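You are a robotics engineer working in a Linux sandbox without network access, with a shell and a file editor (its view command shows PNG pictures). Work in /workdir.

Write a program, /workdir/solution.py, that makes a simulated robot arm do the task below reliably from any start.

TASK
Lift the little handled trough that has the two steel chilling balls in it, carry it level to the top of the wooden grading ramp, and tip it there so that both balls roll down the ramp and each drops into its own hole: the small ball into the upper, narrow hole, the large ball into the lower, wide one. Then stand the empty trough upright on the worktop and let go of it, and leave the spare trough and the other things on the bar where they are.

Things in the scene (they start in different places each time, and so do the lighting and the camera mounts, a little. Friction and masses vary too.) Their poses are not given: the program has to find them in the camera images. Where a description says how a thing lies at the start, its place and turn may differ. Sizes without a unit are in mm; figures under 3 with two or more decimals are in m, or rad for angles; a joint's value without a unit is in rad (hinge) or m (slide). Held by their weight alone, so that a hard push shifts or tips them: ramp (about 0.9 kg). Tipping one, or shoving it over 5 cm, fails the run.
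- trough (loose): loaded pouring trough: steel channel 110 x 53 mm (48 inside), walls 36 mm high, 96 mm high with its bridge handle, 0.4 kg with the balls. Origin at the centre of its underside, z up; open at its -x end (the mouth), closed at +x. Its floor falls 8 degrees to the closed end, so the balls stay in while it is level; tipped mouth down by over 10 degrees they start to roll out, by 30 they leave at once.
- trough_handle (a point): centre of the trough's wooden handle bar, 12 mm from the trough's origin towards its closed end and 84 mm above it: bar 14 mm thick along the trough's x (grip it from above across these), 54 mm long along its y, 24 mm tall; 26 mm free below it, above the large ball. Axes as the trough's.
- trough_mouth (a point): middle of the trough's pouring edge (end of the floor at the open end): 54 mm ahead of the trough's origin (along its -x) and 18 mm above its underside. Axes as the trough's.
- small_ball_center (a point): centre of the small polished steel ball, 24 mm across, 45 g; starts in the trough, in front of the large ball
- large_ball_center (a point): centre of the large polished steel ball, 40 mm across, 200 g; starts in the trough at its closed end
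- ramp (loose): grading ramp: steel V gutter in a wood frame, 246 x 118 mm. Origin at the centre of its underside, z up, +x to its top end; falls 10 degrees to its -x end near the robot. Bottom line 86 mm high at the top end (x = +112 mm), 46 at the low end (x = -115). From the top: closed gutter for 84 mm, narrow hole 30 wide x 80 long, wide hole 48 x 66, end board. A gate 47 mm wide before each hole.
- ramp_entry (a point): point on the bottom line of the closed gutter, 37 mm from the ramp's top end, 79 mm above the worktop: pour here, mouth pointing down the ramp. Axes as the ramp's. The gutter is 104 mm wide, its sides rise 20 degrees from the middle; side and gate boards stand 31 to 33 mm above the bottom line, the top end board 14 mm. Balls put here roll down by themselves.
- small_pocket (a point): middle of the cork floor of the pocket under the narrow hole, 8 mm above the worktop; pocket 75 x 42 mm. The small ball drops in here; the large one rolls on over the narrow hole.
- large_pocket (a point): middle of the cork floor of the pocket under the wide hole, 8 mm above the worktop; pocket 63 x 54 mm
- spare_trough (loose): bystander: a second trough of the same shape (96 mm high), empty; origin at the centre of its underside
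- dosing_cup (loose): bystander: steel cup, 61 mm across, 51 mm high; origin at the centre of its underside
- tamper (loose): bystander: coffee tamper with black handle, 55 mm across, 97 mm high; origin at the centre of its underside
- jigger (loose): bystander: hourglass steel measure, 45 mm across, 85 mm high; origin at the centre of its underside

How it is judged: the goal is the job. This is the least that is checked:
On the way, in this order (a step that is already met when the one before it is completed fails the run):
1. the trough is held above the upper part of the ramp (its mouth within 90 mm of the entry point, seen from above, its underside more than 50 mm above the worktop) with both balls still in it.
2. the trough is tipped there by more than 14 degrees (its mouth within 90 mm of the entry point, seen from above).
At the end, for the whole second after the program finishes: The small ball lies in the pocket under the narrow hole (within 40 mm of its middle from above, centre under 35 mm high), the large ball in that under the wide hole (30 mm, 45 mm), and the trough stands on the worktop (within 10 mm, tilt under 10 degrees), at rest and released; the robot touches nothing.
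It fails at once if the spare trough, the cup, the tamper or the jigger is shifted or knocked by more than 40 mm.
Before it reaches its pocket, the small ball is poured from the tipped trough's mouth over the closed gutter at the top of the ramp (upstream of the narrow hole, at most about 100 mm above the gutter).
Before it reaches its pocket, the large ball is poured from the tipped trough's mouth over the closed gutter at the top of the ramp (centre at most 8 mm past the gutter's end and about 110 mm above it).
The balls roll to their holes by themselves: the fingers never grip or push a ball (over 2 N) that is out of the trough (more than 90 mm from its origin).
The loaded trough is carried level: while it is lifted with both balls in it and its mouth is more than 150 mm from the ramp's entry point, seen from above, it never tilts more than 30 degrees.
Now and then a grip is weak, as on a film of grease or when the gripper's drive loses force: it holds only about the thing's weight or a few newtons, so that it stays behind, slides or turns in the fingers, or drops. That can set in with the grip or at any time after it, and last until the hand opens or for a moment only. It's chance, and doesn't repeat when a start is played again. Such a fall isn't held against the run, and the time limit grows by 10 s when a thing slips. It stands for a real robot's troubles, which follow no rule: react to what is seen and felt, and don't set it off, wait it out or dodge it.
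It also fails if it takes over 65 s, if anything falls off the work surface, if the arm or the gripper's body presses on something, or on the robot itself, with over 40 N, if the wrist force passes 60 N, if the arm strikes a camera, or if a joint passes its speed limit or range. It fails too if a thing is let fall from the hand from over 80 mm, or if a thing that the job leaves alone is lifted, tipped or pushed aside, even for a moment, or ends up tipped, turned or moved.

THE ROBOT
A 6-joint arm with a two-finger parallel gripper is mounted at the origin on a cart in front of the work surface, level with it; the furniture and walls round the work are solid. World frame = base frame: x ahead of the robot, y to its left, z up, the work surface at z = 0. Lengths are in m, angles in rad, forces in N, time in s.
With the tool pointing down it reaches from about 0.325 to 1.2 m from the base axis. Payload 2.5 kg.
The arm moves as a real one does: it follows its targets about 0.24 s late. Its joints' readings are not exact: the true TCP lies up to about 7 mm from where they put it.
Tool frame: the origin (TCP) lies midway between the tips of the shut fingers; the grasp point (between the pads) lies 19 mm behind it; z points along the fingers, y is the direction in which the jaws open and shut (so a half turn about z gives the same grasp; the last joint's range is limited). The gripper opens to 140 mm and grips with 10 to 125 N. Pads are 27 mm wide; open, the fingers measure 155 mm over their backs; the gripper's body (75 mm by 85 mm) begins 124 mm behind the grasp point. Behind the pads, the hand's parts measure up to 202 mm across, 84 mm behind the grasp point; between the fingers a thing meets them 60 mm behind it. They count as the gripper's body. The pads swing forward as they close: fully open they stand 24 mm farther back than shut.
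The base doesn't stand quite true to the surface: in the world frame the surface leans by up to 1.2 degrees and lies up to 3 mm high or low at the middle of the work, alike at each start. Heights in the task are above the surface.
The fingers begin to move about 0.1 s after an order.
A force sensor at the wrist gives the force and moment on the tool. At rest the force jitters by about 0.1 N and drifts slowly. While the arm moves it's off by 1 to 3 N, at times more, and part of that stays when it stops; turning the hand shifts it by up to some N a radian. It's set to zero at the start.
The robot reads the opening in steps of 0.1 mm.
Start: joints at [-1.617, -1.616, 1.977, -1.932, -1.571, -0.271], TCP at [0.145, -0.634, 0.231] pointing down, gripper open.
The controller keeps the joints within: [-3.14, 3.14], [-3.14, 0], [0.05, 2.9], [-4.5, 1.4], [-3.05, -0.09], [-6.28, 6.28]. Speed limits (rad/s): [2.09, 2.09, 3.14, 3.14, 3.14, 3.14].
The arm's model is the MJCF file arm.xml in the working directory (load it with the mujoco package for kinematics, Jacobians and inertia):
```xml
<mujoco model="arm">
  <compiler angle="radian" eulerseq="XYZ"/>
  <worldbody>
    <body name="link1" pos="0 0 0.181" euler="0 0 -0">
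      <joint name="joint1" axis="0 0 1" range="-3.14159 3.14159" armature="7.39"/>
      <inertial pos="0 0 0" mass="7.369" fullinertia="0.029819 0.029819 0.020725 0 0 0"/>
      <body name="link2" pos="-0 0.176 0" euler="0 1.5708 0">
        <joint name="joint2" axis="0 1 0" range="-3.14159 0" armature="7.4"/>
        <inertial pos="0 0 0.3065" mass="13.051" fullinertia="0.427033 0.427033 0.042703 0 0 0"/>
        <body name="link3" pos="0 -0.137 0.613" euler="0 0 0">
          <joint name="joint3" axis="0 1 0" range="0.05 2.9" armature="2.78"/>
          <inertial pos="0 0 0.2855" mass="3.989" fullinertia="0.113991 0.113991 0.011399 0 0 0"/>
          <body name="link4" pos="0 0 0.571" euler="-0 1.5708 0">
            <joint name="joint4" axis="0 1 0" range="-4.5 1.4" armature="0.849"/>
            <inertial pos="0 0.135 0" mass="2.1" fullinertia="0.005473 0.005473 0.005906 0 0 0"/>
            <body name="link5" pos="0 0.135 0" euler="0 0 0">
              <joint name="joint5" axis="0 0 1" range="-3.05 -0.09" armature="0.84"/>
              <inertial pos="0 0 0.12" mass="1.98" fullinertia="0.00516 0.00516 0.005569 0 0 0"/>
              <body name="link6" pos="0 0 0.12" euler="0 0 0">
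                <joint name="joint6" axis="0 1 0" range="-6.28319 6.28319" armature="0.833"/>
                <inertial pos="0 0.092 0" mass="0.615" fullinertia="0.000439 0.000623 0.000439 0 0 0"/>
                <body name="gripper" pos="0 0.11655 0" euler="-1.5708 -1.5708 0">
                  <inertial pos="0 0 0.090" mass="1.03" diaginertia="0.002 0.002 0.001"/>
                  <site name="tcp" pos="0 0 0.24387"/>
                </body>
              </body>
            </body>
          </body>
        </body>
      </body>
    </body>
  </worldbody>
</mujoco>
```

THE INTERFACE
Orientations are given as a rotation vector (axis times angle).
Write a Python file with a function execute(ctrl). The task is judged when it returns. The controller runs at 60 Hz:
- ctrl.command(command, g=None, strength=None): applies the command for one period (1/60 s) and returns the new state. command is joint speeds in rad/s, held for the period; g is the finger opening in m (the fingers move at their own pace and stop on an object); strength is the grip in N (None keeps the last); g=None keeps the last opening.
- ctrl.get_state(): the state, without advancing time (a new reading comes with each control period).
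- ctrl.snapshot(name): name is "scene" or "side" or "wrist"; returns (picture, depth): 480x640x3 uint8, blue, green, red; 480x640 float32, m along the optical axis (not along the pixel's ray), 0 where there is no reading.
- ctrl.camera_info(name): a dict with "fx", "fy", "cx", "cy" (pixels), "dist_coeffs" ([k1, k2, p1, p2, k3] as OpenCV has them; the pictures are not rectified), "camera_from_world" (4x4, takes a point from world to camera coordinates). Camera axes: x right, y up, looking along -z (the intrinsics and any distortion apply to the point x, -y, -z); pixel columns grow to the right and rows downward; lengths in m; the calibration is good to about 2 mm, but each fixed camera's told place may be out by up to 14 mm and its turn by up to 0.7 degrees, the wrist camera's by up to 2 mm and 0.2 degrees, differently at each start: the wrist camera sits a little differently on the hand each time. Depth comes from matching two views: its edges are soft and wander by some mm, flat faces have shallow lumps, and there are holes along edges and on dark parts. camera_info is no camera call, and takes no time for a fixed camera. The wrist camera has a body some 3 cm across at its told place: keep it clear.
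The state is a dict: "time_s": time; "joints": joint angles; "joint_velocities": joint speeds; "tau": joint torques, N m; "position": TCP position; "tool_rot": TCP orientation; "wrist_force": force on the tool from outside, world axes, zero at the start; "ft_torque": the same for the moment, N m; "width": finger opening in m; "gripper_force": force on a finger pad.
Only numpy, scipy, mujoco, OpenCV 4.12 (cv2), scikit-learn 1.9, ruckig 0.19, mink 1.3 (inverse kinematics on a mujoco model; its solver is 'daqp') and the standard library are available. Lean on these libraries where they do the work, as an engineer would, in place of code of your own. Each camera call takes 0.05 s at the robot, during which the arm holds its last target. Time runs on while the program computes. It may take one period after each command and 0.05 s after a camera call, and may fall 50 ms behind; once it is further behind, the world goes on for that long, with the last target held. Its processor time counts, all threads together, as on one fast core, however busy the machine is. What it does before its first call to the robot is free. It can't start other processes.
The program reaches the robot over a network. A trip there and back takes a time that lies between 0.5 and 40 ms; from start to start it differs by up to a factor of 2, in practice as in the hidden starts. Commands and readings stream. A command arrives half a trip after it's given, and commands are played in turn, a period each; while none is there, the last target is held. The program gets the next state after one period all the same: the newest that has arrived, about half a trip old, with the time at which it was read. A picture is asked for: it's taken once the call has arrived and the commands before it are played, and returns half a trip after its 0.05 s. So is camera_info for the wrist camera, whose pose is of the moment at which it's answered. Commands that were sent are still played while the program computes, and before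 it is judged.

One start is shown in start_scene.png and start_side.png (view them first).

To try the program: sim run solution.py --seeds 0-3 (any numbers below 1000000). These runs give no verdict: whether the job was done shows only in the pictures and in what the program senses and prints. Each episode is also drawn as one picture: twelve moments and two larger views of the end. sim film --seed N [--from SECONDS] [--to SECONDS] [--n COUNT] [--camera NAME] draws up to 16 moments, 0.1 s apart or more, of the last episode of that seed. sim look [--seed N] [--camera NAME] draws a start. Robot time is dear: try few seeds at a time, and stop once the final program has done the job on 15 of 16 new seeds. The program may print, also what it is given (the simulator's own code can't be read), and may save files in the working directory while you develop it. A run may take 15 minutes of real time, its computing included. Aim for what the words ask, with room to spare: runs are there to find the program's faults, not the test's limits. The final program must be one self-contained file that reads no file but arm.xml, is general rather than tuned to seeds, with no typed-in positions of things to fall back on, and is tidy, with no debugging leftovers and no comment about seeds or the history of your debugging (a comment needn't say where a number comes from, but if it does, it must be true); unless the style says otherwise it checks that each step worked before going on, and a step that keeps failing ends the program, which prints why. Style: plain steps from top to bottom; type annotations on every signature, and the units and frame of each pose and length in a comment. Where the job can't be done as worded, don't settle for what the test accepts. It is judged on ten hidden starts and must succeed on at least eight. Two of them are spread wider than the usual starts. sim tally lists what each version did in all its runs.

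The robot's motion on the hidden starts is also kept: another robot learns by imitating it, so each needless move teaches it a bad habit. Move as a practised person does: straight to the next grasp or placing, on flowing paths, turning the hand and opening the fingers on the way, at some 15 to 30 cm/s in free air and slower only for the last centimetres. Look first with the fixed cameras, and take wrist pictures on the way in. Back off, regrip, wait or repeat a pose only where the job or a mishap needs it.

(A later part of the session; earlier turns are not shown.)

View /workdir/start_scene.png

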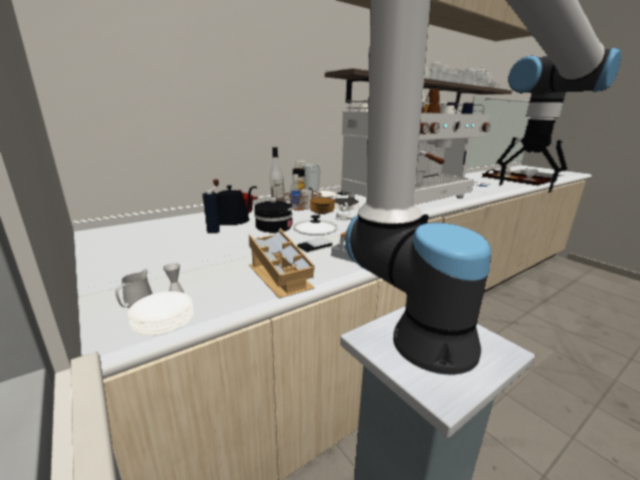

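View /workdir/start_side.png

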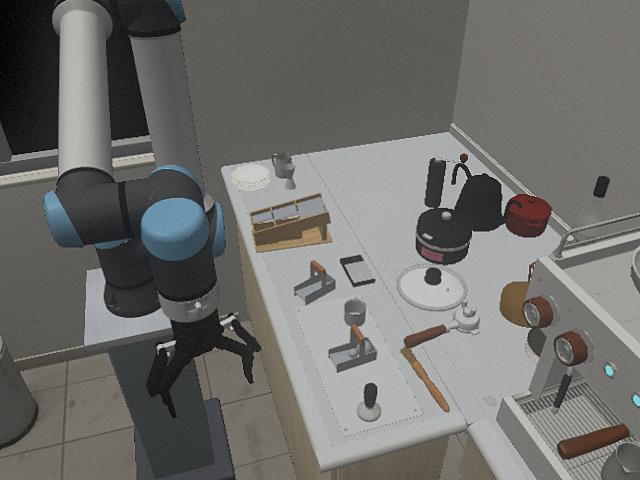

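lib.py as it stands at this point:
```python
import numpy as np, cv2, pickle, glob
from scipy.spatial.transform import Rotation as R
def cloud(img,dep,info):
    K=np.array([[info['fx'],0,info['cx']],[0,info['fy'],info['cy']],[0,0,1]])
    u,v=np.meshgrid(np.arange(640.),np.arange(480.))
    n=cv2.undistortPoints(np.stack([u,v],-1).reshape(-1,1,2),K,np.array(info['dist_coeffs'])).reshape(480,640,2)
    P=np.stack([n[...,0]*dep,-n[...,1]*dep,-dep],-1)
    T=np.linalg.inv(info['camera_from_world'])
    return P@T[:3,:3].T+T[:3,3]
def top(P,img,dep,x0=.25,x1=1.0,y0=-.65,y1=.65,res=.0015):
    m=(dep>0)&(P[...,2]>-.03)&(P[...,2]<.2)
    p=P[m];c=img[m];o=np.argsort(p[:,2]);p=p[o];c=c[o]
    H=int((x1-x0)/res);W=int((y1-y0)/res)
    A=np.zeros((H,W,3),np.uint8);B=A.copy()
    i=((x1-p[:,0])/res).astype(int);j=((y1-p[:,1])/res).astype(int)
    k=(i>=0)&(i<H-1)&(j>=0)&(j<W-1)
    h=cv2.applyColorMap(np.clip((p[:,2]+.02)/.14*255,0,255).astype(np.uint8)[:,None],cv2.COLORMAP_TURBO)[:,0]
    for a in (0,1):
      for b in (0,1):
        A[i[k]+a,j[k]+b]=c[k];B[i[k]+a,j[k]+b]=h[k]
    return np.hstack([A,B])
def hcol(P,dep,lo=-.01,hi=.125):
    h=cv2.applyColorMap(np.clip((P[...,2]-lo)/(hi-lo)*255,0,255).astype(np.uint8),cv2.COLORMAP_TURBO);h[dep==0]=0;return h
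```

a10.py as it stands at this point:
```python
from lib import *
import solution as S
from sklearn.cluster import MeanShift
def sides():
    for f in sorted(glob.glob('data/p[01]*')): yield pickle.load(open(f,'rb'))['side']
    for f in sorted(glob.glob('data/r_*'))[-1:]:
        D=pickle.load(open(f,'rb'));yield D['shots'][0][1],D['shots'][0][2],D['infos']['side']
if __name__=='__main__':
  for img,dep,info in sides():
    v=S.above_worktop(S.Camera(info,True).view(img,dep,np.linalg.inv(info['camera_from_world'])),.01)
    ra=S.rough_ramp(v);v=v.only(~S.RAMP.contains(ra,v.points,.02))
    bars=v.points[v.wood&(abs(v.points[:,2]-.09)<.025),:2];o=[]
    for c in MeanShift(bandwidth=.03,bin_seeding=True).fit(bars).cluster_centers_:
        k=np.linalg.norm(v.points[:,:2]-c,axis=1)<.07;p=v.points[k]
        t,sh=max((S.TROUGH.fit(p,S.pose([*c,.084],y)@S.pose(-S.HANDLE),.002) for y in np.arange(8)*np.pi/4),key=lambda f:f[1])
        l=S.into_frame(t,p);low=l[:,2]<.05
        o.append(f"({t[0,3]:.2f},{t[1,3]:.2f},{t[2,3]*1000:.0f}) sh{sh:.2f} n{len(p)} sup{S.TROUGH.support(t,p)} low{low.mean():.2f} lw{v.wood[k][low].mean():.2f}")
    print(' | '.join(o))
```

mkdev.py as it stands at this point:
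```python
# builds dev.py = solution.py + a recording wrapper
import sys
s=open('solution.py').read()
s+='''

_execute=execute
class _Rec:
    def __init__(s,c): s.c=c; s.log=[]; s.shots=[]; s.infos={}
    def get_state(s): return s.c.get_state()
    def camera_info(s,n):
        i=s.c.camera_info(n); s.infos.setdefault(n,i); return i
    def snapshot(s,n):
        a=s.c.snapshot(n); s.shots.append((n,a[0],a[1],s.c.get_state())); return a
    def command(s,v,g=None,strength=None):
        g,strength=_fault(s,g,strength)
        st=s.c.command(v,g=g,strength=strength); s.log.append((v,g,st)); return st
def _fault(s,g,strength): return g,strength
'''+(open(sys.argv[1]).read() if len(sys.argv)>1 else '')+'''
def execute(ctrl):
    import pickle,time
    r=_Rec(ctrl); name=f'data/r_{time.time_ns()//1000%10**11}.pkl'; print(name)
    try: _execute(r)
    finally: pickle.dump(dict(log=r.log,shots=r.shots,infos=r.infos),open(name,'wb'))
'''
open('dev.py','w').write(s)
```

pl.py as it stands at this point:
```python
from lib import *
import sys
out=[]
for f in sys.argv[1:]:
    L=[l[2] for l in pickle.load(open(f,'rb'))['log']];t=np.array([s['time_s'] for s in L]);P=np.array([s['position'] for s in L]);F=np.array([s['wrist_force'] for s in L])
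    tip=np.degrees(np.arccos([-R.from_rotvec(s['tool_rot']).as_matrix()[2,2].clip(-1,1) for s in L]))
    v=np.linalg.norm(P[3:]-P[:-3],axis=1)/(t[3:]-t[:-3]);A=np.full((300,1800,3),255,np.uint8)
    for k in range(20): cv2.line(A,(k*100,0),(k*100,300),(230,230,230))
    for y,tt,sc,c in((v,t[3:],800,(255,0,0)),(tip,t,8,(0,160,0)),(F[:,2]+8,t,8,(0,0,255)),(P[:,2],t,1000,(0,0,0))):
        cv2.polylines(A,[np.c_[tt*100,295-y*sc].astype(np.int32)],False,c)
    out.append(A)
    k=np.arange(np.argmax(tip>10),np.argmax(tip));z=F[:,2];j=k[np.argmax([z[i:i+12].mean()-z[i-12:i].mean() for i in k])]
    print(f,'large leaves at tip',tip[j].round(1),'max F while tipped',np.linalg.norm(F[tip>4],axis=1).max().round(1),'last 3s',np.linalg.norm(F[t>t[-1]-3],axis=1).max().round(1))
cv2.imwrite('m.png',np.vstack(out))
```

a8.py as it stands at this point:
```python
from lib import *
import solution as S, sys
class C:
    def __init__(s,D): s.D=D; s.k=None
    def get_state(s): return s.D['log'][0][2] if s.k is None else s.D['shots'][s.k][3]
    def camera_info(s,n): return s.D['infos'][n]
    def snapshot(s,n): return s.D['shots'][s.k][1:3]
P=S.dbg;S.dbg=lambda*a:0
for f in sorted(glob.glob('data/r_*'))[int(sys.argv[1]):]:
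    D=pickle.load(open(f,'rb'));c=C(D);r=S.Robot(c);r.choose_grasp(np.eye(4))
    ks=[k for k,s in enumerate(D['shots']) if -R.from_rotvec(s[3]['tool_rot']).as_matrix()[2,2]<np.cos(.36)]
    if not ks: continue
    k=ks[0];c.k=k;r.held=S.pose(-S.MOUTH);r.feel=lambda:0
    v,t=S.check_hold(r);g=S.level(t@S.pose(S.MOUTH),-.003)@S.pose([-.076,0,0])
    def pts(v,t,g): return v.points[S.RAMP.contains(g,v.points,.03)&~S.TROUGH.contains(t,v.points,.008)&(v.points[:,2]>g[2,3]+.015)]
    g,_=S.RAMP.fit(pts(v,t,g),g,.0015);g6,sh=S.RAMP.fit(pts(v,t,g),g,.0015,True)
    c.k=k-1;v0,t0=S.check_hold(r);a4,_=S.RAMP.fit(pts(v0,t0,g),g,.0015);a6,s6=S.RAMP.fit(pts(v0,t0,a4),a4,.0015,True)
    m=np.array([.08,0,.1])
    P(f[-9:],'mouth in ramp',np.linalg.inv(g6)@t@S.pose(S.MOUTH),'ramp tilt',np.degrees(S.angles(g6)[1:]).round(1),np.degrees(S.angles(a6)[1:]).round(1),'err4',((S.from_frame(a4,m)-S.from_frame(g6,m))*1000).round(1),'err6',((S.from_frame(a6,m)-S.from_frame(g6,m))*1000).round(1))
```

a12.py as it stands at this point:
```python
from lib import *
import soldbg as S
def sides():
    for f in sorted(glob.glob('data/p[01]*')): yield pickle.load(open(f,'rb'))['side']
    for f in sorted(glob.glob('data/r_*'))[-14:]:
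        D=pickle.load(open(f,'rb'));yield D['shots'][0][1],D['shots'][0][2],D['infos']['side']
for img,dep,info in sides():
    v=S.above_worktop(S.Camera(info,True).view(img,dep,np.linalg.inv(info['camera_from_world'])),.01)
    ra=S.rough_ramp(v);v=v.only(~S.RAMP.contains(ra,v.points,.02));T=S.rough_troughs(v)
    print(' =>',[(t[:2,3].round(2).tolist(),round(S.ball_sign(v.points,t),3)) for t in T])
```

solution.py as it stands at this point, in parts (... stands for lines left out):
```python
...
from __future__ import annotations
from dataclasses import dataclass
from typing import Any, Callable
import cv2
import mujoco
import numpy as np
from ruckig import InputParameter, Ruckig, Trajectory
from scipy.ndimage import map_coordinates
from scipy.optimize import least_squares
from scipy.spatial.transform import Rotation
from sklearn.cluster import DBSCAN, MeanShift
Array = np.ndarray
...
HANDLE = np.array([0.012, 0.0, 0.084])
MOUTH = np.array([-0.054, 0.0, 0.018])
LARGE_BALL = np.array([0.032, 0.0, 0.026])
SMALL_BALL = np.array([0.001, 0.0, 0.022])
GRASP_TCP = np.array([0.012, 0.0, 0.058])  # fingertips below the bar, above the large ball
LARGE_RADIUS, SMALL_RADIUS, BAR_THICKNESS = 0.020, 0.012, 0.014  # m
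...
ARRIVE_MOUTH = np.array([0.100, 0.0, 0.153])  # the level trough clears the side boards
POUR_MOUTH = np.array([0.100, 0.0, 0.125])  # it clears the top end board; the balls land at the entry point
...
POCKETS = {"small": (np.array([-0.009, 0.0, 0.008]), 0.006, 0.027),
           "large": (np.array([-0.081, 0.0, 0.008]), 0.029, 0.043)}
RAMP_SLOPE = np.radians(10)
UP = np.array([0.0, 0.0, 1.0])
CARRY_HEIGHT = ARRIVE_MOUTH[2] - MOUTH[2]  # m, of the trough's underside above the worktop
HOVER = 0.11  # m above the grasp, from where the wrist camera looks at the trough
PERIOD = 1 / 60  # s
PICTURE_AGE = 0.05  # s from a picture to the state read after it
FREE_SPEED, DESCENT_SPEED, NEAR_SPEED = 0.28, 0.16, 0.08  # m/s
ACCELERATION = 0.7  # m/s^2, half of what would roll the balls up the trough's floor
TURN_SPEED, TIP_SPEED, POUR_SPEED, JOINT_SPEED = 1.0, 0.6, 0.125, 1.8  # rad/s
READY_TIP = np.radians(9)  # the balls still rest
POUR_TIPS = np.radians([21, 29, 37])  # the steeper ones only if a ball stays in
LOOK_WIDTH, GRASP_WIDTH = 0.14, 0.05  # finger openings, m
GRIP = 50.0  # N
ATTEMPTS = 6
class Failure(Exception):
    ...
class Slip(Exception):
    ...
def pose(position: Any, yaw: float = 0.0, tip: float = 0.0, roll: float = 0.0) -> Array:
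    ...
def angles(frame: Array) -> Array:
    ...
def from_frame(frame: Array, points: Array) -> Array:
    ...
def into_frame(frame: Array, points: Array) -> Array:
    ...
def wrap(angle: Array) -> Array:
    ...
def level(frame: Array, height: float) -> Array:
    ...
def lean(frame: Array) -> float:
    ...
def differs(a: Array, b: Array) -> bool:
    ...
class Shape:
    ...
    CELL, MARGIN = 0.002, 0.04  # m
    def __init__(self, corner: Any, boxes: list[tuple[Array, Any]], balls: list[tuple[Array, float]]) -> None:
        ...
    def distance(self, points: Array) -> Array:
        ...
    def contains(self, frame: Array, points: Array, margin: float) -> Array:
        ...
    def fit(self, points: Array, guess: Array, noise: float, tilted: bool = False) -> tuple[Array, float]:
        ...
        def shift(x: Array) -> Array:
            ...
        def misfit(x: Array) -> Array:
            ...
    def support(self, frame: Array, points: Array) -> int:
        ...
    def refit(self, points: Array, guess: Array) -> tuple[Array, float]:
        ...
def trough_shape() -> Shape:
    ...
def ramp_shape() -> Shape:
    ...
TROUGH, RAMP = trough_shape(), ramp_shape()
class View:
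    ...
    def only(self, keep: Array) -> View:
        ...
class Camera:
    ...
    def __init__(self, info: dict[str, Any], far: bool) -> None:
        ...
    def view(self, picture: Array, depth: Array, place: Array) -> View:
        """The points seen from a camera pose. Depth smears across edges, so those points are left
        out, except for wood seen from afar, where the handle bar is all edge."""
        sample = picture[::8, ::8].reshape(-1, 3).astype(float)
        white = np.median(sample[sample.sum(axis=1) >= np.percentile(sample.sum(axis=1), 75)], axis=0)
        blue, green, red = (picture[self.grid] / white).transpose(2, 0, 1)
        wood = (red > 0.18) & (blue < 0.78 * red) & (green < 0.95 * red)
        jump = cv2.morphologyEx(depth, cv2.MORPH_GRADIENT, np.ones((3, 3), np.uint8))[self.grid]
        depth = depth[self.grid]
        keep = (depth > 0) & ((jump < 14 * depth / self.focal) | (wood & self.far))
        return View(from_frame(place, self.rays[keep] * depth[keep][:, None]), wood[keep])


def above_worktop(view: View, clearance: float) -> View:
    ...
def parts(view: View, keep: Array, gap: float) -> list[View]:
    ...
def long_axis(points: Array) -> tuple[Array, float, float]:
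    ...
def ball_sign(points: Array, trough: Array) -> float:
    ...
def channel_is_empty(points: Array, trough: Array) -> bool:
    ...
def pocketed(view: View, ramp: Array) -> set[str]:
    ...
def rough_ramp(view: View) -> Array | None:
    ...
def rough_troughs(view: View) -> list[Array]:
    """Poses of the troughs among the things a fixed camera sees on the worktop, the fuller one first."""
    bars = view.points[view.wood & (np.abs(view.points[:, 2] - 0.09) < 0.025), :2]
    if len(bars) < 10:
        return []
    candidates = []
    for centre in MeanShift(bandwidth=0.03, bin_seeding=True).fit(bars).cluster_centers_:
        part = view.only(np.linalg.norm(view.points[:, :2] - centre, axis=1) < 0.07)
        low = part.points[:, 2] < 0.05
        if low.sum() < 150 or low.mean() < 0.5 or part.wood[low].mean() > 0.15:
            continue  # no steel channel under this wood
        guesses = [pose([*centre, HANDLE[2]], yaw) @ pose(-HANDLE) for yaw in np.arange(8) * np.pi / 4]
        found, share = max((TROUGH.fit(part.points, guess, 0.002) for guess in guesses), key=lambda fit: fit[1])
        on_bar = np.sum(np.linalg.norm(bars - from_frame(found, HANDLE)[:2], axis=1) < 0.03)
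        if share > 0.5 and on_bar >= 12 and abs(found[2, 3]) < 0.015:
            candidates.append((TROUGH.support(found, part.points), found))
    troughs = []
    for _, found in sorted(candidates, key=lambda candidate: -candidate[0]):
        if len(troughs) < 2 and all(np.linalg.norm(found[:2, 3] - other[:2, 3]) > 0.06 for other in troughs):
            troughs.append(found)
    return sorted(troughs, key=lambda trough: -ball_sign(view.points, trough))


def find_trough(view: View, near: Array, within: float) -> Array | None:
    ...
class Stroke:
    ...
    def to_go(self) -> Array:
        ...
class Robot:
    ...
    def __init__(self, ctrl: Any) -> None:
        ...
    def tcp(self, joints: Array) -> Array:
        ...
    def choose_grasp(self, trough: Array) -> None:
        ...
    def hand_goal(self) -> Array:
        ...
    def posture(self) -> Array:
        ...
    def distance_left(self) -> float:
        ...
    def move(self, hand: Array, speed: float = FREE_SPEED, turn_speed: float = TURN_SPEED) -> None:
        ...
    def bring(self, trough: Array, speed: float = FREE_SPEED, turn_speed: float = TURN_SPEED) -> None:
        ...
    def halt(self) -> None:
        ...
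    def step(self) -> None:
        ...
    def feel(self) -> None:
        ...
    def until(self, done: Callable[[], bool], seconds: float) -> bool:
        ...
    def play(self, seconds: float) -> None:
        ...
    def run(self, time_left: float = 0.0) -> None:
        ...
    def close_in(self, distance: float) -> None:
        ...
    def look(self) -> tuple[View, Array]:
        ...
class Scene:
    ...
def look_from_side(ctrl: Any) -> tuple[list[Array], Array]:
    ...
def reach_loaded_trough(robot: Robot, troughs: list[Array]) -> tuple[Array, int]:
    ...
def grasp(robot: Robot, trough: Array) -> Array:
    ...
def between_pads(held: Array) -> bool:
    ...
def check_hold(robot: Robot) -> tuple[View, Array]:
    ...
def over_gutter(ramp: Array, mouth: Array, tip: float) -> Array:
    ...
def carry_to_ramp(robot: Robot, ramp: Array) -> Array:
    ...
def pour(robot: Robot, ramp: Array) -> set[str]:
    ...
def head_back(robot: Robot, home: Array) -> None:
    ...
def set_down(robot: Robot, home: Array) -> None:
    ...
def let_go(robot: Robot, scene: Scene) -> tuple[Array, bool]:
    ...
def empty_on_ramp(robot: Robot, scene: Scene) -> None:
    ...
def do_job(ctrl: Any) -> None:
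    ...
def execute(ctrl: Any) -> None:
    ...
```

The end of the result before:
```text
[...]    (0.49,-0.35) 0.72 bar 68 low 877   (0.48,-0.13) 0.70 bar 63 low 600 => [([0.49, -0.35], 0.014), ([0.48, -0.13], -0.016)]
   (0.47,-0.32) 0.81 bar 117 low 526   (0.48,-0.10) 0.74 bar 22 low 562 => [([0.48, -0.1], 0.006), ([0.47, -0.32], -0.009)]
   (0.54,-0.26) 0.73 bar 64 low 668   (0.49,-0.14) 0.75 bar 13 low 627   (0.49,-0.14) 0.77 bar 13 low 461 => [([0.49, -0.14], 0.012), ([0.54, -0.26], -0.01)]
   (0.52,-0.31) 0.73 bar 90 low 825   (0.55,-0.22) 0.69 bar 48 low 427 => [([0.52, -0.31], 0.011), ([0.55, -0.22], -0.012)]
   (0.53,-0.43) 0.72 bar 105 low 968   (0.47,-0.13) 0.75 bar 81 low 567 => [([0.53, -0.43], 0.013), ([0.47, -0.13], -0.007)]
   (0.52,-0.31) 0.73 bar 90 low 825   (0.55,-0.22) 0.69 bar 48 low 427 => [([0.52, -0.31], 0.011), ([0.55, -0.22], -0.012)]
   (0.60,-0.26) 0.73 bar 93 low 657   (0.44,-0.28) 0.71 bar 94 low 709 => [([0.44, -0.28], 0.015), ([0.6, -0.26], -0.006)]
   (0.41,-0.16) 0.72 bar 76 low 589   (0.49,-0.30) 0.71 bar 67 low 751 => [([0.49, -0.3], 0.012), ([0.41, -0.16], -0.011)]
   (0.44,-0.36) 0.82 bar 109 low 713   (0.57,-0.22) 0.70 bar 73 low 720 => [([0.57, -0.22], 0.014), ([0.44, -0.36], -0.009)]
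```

```bash
cd /workdir; cat > a13.py <<'E'
from lib import *
import solution as S
from a10 import sides
out=[]
for i,(img,dep,info) in enumerate(sides()):
    if i not in (1,10,11,17): continue
    T=np.linalg.inv(info['camera_from_world']);v=S.above_worktop(S.Camera(info,True).view(img,dep,T),.01)
    t=S.rough_troughs(v.only(~S.RAMP.contains(S.rough_ramp(v),v.points,.02)))[0];h=S.from_frame(t,S.HANDLE)
    p=v.points[v.wood&(np.linalg.norm(v.points[:,:2]-h[:2],axis=1)<.1)];print(np.histogram(p[:,2],np.arange(.01,.12,.01))[0])
    c=S.from_frame(info['camera_from_world'],h);u,w=int(320+562*c[0]/-c[2]),int(244+562*c[1]/c[2]);s=np.s_[w-30:w+35,u-35:u+35]
    out.append(cv2.resize(np.vstack([img[s],hcol(cloud(img,dep,info),dep)[s]]),None,fx=6,fy=6,interpolation=0))
cv2.imwrite('m.png',np.hstack(out))
E
python a13.py
```

View /workdir/m.png

```text
[ 0  1  0  6  2 12 25  6  0  0]
[ 0  2  1  0  3  6 11  3  0  0]
[ 0  0  0  1  0  0  9 11  2  0]
[ 0  0  0  0  2 20 24 12  0  0]
```

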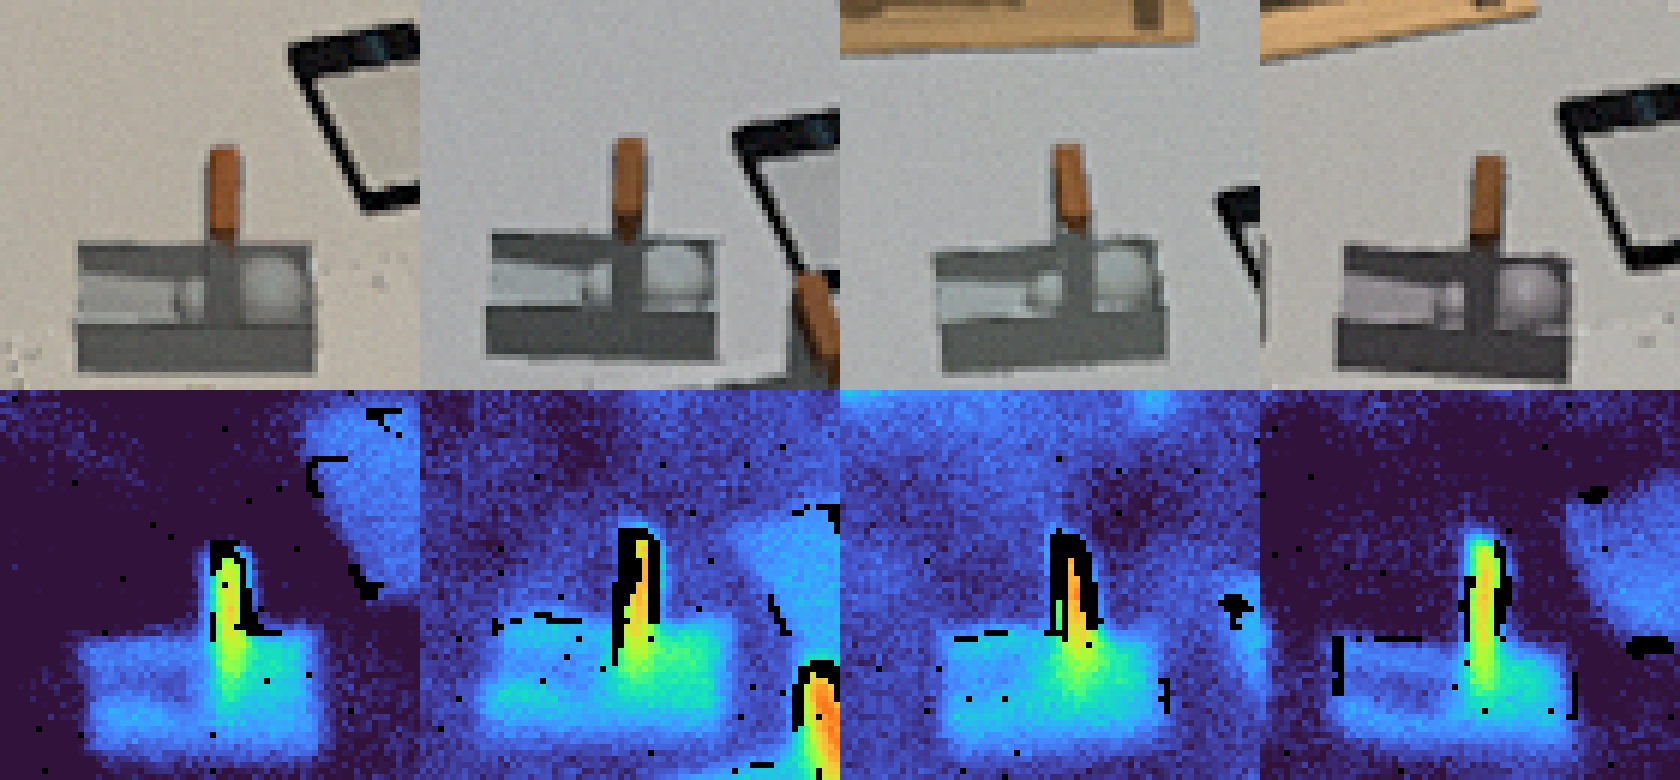

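```bash
cd /workdir; python - <<'E'
s=open('solution.py').read()
def rep(a,b):
    global s
    assert s.count(a)==1,a
    s=s.replace(a,b)
rep('''        depth = depth[self.grid]
        keep = (depth > 0) & ((jump < 14 * depth / self.focal) | (wood & self.far))
''','''        depth = depth[self.grid]
        keep = (depth > 0) & (jump < 14 * depth / self.focal)
        if self.far:
            nearest = cv2.erode(np.where(depth > 0, depth, np.float32(10)), np.ones((5, 5), np.uint8))
            depth, keep = np.where(depth > 0, depth, nearest), keep | wood
''')
rep('''out, except for wood seen from afar, where the handle bar is all edge."""''','''out. From afar the handle bar is all edge: there wood is kept, and its holes are filled."""''')
rep("(np.abs(view.points[:, 2] - 0.09) < 0.025)","(np.abs(view.points[:, 2] - 0.087) < 0.028)")
rep("on_bar >= 12","on_bar >= 10")
open('solution.py','w').write(s)
open('soldbg.py','w').write(s.replace("        if share > 0.5 and on_bar","        print(f'   ({found[0,3]:.2f},{found[1,3]:.2f}) {share:.2f} bar {on_bar}',end='')\n        if share > 0.5 and on_bar"))
E
sed -i 's/\[-14:\]/[-1:]/; s/for t in T\])/for t in T],ra[:2,3].round(3),np.degrees(S.angles(ra)[0]).round())/' a12.py; python a12.py; awk 'length>120' solution.py; sim run solution.py --seeds 100,103
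```

```text
   (0.46,-0.27) 0.75 bar 77   (0.61,-0.29) 0.82 bar 74 => [([0.46, -0.27], 0.012), ([0.61, -0.29], -0.019)] [0.488 0.247] 1.0
   (0.45,-0.37) 0.78 bar 90   (0.50,-0.22) 0.69 bar 45 => [([0.5, -0.22], 0.013), ([0.45, -0.37], -0.014)] [0.512 0.208] 9.0
   (0.52,-0.24) 0.70 bar 133   (0.45,-0.12) 0.76 bar 67 => [([0.52, -0.24], 0.012), ([0.45, -0.12], -0.016)] [0.505 0.093] -19.0
   (0.42,-0.40) 0.75 bar 146   (0.41,-0.12) 0.78 bar 82   (0.80,-0.41) 0.68 bar 2 => [([0.42, -0.4], 0.012), ([0.41, -0.12], -0.015)] [0.491 0.159] -11.0
   (0.46,-0.49) 0.78 bar 116   (0.57,-0.28) 0.78 bar 100   (0.80,-0.25) 0.53 bar 1 => [([0.46, -0.49], 0.013), ([0.57, -0.28], -0.011)] [0.553 0.097] -14.0
   (0.50,-0.32) 0.77 bar 131   (0.43,-0.22) 0.75 bar 77 => [([0.5, -0.32], 0.0), ([0.43, -0.22], -0.011)] [0.492 0.321] -1.0
   (0.50,-0.20) 0.65 bar 82   (0.48,-0.30) 0.70 bar 77 => [([0.48, -0.3], 0.012), ([0.5, -0.2], -0.017)] [0.547 0.186] 3.0
   (0.42,-0.35) 0.79 bar 90   (0.48,-0.03) 0.76 bar 67 => [([0.48, -0.03], 0.01), ([0.42, -0.35], -0.015)] [0.526 0.171] 14.0
   (0.47,-0.24) 0.75 bar 125   (0.61,-0.28) 0.81 bar 82 => [([0.47, -0.24], 0.0), ([0.61, -0.28], -0.01)] [0.492 0.16 ] -10.0
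   (0.47,-0.13) 0.70 bar 75   (0.49,-0.35) 0.72 bar 77 => [([0.49, -0.35], 0.013), ([0.47, -0.13], -0.016)] [0.471 0.165] -15.0
   (0.55,-0.26) 0.75 bar 82   (0.49,-0.14) 0.73 bar 44 => [([0.49, -0.14], 0.012), ([0.55, -0.26], -0.017)] [0.53  0.342] 2.0
   (0.47,-0.32) 0.81 bar 142   (0.47,-0.10) 0.72 bar 62 => [([0.47, -0.1], 0.006), ([0.47, -0.32], -0.01)] [0.514 0.194] -12.0
   (0.51,-0.31) 0.72 bar 127   (0.54,-0.22) 0.67 bar 72 => [([0.51, -0.31], 0.011), ([0.54, -0.22], -0.012)] [0.494 0.161] 15.0
   (0.47,-0.13) 0.74 bar 114   (0.53,-0.43) 0.72 bar 121 => [([0.53, -0.43], 0.013), ([0.47, -0.13], -0.006)] [0.53  0.223] -14.0
   (0.60,-0.26) 0.73 bar 107   (0.44,-0.28) 0.72 bar 105 => [([0.44, -0.28], 0.017), ([0.6, -0.26], -0.006)] [0.534 0.188] -12.0
   (0.41,-0.16) 0.77 bar 88   (0.50,-0.30) 0.71 bar 87 => [([0.5, -0.3], 0.011), ([0.41, -0.16], -0.011)] [0.512 0.158] 0.0
   (0.49,-0.32) 0.72 bar 96   (0.45,-0.10) 0.75 bar 73 => [([0.49, -0.32], 0.012), ([0.45, -0.1], -0.01)] [0.529 0.263] -18.0
   (0.48,-0.36) 0.79 bar 134   (0.51,-0.19) 0.76 bar 49 => [([0.51, -0.19], 0.011), ([0.48, -0.36], 0.003)] [0.495 0.098] 3.0
   (0.58,-0.27) 0.79 bar 119   (0.45,-0.22) 0.73 bar 75 => [([0.45, -0.22], 0.016), ([0.58, -0.27], -0.014)] [0.515 0.247] -11.0
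   (0.44,-0.36) 0.79 bar 129   (0.57,-0.22) 0.71 bar 81 => [([0.57, -0.22], 0.016), ([0.44, -0.36], -0.009)] [0.494 0.106] 3.0
seed 100: ran (16.57 s, 0.38 s of it while the program computed)
  peaks (forces smoothed over 0.04 s; joint_speed as a share of its limit): {'wrist_N': 11.7, 'joint_speed': 0.24}
  printed:
    The empty trough stands on the worktop.
    The small ball was seen in its pocket.
    The large ball was seen in its pocket.
seed 103: ran (15.22 s, 0.25 s of it while the program computed)
  peaks (forces smoothed over 0.04 s; joint_speed as a share of its limit): {'wrist_N': 13.56, 'joint_speed': 0.25}
  printed:
    The empty trough stands on the worktop.
    The small ball was seen in its pocket.
    The large ball was seen in its pocket.
seed 100 drawn, picture: /workdir/pics/film_56_100.png
seed 103 drawn, picture: /workdir/pics/film_56_103.png
2 run
```

```bash
cd /workdir; python mkdev.py; sim run dev.py --seeds 18-19 | tee o.txt | grep -v drawn; python pl.py $(grep -ho 'data/r_.*pkl' o.txt); sed -i 's/np.cos(.36)/np.cos(.33)/; s/-.076,0,0/-.1,0,0/' a8.py; python a8.py -2; sim run solution.py --seeds 200-207 | grep -v -e printed -e drawn
```

```text
seed 18: ran (16.61 s, 0.33 s of it while the program computed)
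  peaks (forces smoothed over 0.04 s; joint_speed as a share of its limit): {'wrist_N': 12.46, 'joint_speed': 0.25}
  printed:
    data/r_28323125266.pkl
    The empty trough stands on the worktop.
    The small ball was seen in its pocket.
    The large ball was seen in its pocket.
seed 19: ran (15.2 s, 0.33 s of it while the program computed)
  peaks (forces smoothed over 0.04 s; joint_speed as a share of its limit): {'wrist_N': 12.08, 'joint_speed': 0.28}
  printed:
    data/r_28323128036.pkl
    The empty trough stands on the worktop.
    The small ball was seen in its pocket.
    The large ball was seen in its pocket.
2 run
data/r_28323125266.pkl large leaves at tip 18.4 max F while tipped 5.7 last 3s 4.6
data/r_28323128036.pkl large leaves at tip 17.8 max F while tipped 5.3 last 3s 4.1
seed 200: ran (16.8 s, 0.34 s of it while the program computed)
  peaks (forces smoothed over 0.04 s; joint_speed as a share of its limit): {'wrist_N': 19.14, 'joint_speed': 0.25}
    The empty trough stands on the worktop.
    The small ball was seen in its pocket.
    The large ball was seen in its pocket.
seed 201: ran (15.57 s, 0.39 s of it while the program computed)
  peaks (forces smoothed over 0.04 s; joint_speed as a share of its limit): {'wrist_N': 11.37, 'joint_speed': 0.27}
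    The empty trough stands on the worktop.
    The small ball was seen in its pocket.
    The large ball was seen in its pocket.
seed 202: ran (25.39 s, 0.36 s of it while the program computed)
  peaks (forces smoothed over 0.04 s; joint_speed as a share of its limit): {'wrist_N': 10.53, 'joint_speed': 0.26}
    Putting the trough back for a new grip: the grip lost its force.
    The empty trough stands on the worktop.
    The small ball was seen in its pocket.
    The large ball was seen in its pocket.
seed 203: ran (19.47 s, 0.29 s of it while the program computed)
  peaks (forces smoothed over 0.04 s; joint_speed as a share of its limit): {'wrist_N': 16.52, 'joint_speed': 0.26}
    Putting the trough back for a new grip: the grip lost its force.
    The empty trough stands on the worktop.
    The small ball was seen in its pocket.
    The large ball was seen in its pocket.
seed 204: ran (16.44 s, 0.28 s of it while the program computed)
  peaks (forces smoothed over 0.04 s; joint_speed as a share of its limit): {'wrist_N': 14.86, 'joint_speed': 0.26}
    The empty trough stands on the worktop.
    The small ball was seen in its pocket.
    The large ball was seen in its pocket.
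seed 205: ran (16.34 s, 0.29 s of it while the program computed)
  peaks (forces smoothed over 0.04 s; joint_speed as a share of its limit): {'wrist_N': 9.52, 'joint_speed': 0.27}
    The empty trough stands on the worktop.
    The small ball was seen in its pocket.
    The large ball was seen in its pocket.
seed 206: ran (16.22 s, 0.28 s of it while the program computed)
  peaks (forces smoothed over 0.04 s; joint_speed as a share of its limit): {'wrist_N': 15.7, 'joint_speed': 0.26}
    The empty trough stands on the worktop.
    The small ball was seen in its pocket.
    The large ball was seen in its pocket.
seed 207: ran (15.16 s, 0.28 s of it while the program computed)
  peaks (forces smoothed over 0.04 s; joint_speed as a share of its limit): {'wrist_N': 9.37, 'joint_speed': 0.26}
    The empty trough stands on the worktop.
    The small ball was seen in its pocket.
    The large ball was seen in its pocket.
8 run
Traceback (most recent call last):
  File "/workdir/a8.py", line 8, in <module>
    P=S.dbg;S.dbg=lambda*a:0
      ^^^^^
AttributeError: module 'solution' has no attribute 'dbg'
```

```bash
cd /workdir; python - <<'E'
s=open('a8.py').read()
s=s.replace("P=S.dbg;S.dbg=lambda*a:0",'''P=lambda*a:print(*[(f"[{(x[:3,3]*1000).round(1).tolist()} {np.degrees(S.angles(x)).round(1).tolist()}]" if getattr(x, "shape", 0) == (4, 4) else x) for x in a])''')
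open('a8b.py','w').write(s)
E
python a8b.py -2; sim run solution.py --seeds 208-215 | grep -v -e printed -e drawn; ls pics/*_202.png; sim film --seed 202 --from 4 --to 16 --n 16 --camera side
```

```text
25266.pkl mouth in ramp [[105.7, -0.5, 124.1] [0.1, 21.1, 0.2]] ramp tilt [1.1 0.4] [1.4 0.5] err4 [ 1.  -1.  -2.5] err6 [ 0.4 -0.7 -0.4]
28036.pkl mouth in ramp [[100.2, 0.0, 123.4] [0.5, 21.1, -0.3]] ramp tilt [0.8 0.2] [0.8 0.2] err4 [ 0.4 -0.2 -3. ] err6 [ 0.1 -0.1 -1.9]
seed 208: ran (17.52 s, 0.29 s of it while the program computed)
  peaks (forces smoothed over 0.04 s; joint_speed as a share of its limit): {'wrist_N': 12.84, 'joint_speed': 0.26}
    The empty trough stands on the worktop.
    The small ball was seen in its pocket.
    The large ball was seen in its pocket.
seed 209: ran (15.52 s, 0.29 s of it while the program computed)
  peaks (forces smoothed over 0.04 s; joint_speed as a share of its limit): {'wrist_N': 15.29, 'joint_speed': 0.36}
    The empty trough stands on the worktop.
    The small ball was seen in its pocket.
    The large ball was seen in its pocket.
seed 210: ran (19.16 s, 0.28 s of it while the program computed)
  peaks (forces smoothed over 0.04 s; joint_speed as a share of its limit): {'wrist_N': 14.86, 'joint_speed': 0.25}
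    Putting the trough back for a new grip: the grip lost its force.
    The empty trough stands on the worktop.
    The small ball was seen in its pocket.
    The large ball was seen in its pocket.
seed 211: ran (18.29 s, 0.29 s of it while the program computed)
  peaks (forces smoothed over 0.04 s; joint_speed as a share of its limit): {'wrist_N': 23.5, 'joint_speed': 0.29}
    Putting the trough back for a new grip: the grip lost its force.
    The empty trough stands on the worktop.
    The small ball was seen in its pocket.
    The large ball was seen in its pocket.
seed 212: ran (17.07 s, 0.33 s of it while the program computed)
  peaks (forces smoothed over 0.04 s; joint_speed as a share of its limit): {'wrist_N': 14.69, 'joint_speed': 0.26}
    The empty trough stands on the worktop.
    The small ball was seen in its pocket.
    The large ball was seen in its pocket.
seed 213: ran (15.81 s, 0.25 s of it while the program computed)
  peaks (forces smoothed over 0.04 s; joint_speed as a share of its limit): {'wrist_N': 13.47, 'joint_speed': 0.31}
    The empty trough stands on the worktop.
    The small ball was seen in its pocket.
    The large ball was seen in its pocket.
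seed 214: ran (15.72 s, 0.24 s of it while the program computed)
  peaks (forces smoothed over 0.04 s; joint_speed as a share of its limit): {'wrist_N': 20.85, 'joint_speed': 0.3}
    The empty trough stands on the worktop.
    The small ball was seen in its pocket.
    The large ball was seen in its pocket.
seed 215: ran (15.35 s, 0.25 s of it while the program computed)
  peaks (forces smoothed over 0.04 s; joint_speed as a share of its limit): {'wrist_N': 17.6, 'joint_speed': 0.25}
    The empty trough stands on the worktop.
    The small ball was seen in its pocket.
    The large ball was seen in its pocket.
8 run
pics/film_66_202.png
picture: /workdir/pics/part_4_202.png
```

View /workdir/pics/part_4_202.png

```bash
cd /workdir; python - <<'E'
import subprocess,cv2,numpy as np,glob
T=[]
for s in range(200,216):
    p=subprocess.run(f'sim look --seed {s} --camera side',shell=True,capture_output=True,text=True).stdout.split()[-1]
    a=cv2.imread(p);b=cv2.imread(glob.glob(f'pics/film_*_{s}.png')[0])[675:1125,600:1200];b=cv2.resize(b,(640,480))
    c=np.s_[140:440,235:460];T.append(np.hstack([a[c],b[c]]))
cv2.imwrite('m.png',np.vstack([np.hstack(T[i:i+4]) for i in range(0,16,4)]))
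E
sim tally | tail -15
```

View /workdir/m.png

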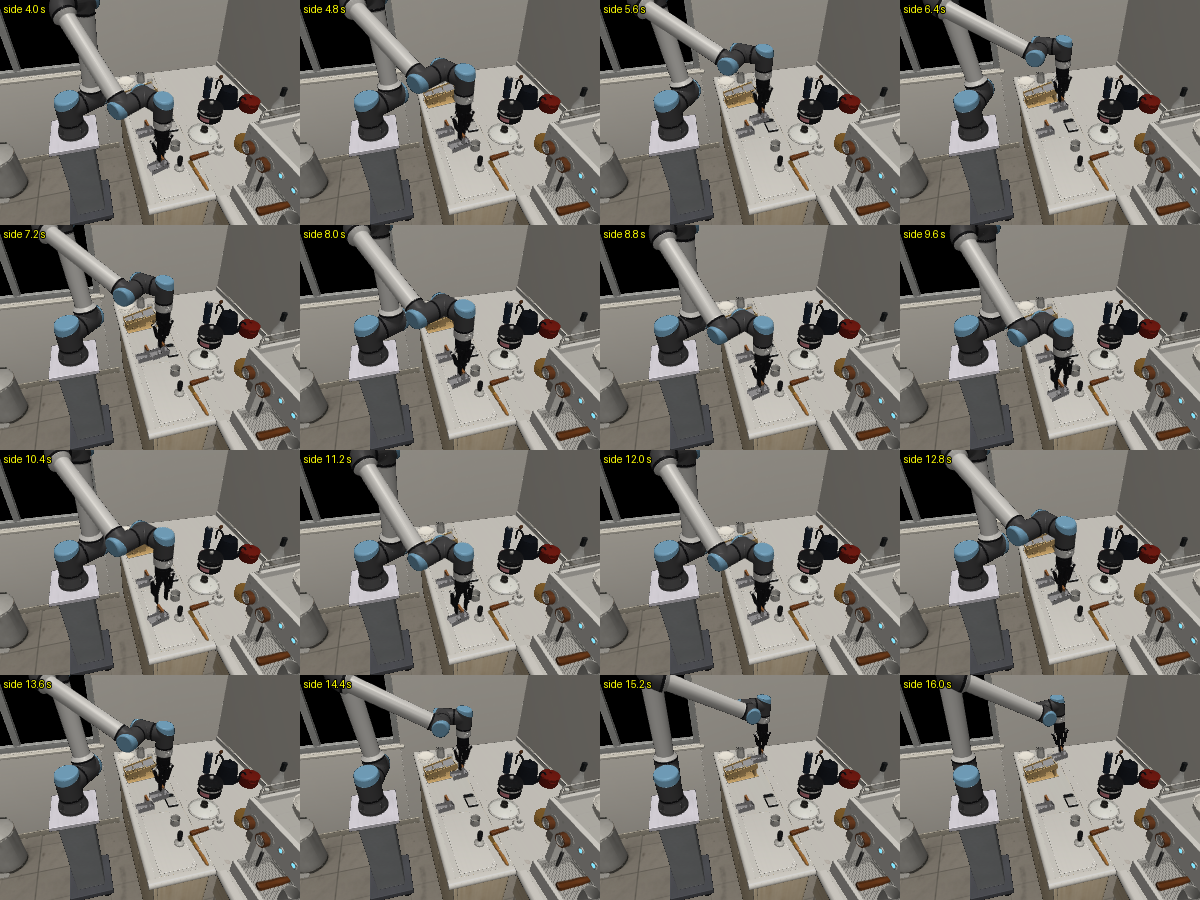

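```text
versions 1-4: 21 runs
version 5, dev.py: 8 runs, on seeds 1-8; peak wrist force 62 N, highest fall 85 mm, largest shift of a thing to be left alone 0 mm
version 6, dev.py: 4 runs, on seeds 3,5,9-10; peak wrist force 23 N, highest fall 45 mm, largest shift of a thing to be left alone 0 mm
version 7, dev_A.py: 1 runs, on seeds 1; peak wrist force 16 N, highest fall 88 mm, largest shift of a thing to be left alone 0 mm
version 8, dev_B.py: 1 runs, on seeds 2; peak wrist force 16 N, highest fall 39 mm, largest shift of a thing to be left alone 0 mm
version 9, dev_C.py: 1 runs, on seeds 4; peak wrist force 23 N, highest fall 93 mm, largest shift of a thing to be left alone 0 mm
version 10, dev.py: 6 runs, on seeds 2,11-15; peak wrist force 21 N, highest fall 68 mm, largest shift of a thing to be left alone 0 mm
version 11, dev_B.py: 1 runs, on seeds 14; peak wrist force 18 N, highest fall 32 mm, largest shift of a thing to be left alone 0 mm
version 12, dev.py: 2 runs, on seeds 16-17; peak wrist force 21 N, highest fall 32 mm, largest shift of a thing to be left alone 0 mm
version 13, solution.py: 8 runs, on seeds 100-107; peak wrist force 16 N, highest fall 57 mm, largest shift of a thing to be left alone 0 mm
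version 14, dev.py: 1 runs, on seeds 103; peak wrist force 2 N, highest fall 0 mm, largest shift of a thing to be left alone 0 mm
version 15, solution.py as it stands: 18 runs, on seeds 100,103,200-215; peak wrist force 24 N, highest fall 61 mm, largest shift of a thing to be left alone 0 mm
version 16, dev.py: 2 runs, on seeds 18-19; peak wrist force 12 N, highest fall 52 mm, largest shift of a thing to be left alone 0 mm
```

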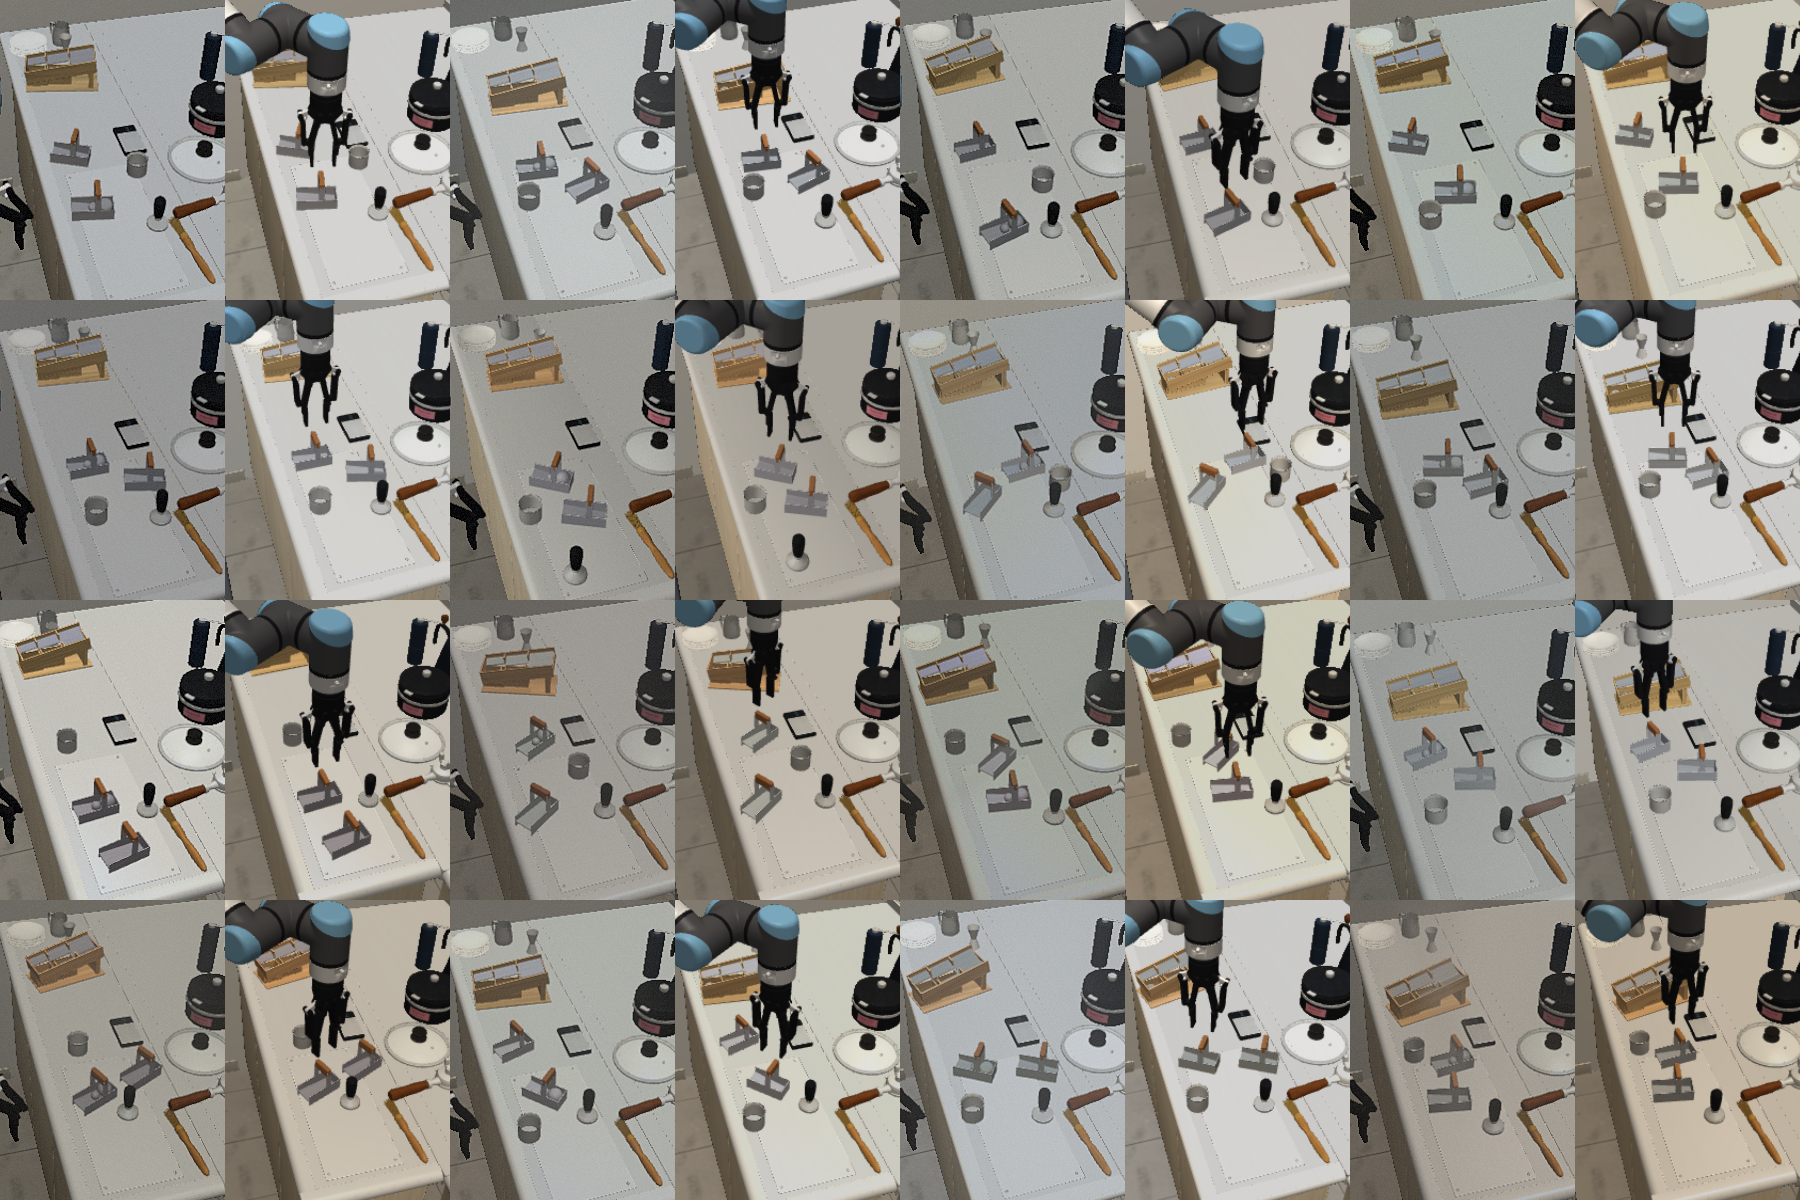

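```bash
cd /workdir; python - <<'E'
import ast,re
s=open('solution.py').read();t=ast.parse(s)
for n in ast.walk(t):
    if isinstance(n,ast.FunctionDef) and (n.returns is None or any(a.annotation is None and a.arg!='self' for a in n.args.args)): print('unannotated',n.name)
for w in set(re.findall(r'\b[A-Z][A-Z_]{2,}\b',s))|{n.name for n in ast.walk(t) if isinstance(n,ast.FunctionDef)}:
    if len(re.findall(rf'\b{w}\b',s))<2: print('once',w)
print(len(s.splitlines()),re.findall(r'(?i)seed|dbg|debug|pickle|open\(',s))
E
mkdir -p scratch; mv a*.py dev*.py probe*.py per.py psim.py lib.py last.py shots.py tr.py tip.py pl.py mkdev.py soldbg.py *.txt m*.png data scratch/ 2>/dev/null; ls
```

```text
once NOT
once MORPH_GRADIENT
once execute
761 ['seed']
MUJOCO_LOG.TXT
arm.xml
pics
scratch
solution.py
start_scene.png
start_side.png
```

```bash
cd /workdir; mv MUJOCO_LOG.TXT scratch/; grep -n -i seed solution.py
```

```text
319:    for centre in MeanShift(bandwidth=0.03, bin_seeding=True).fit(bars).cluster_centers_:
```

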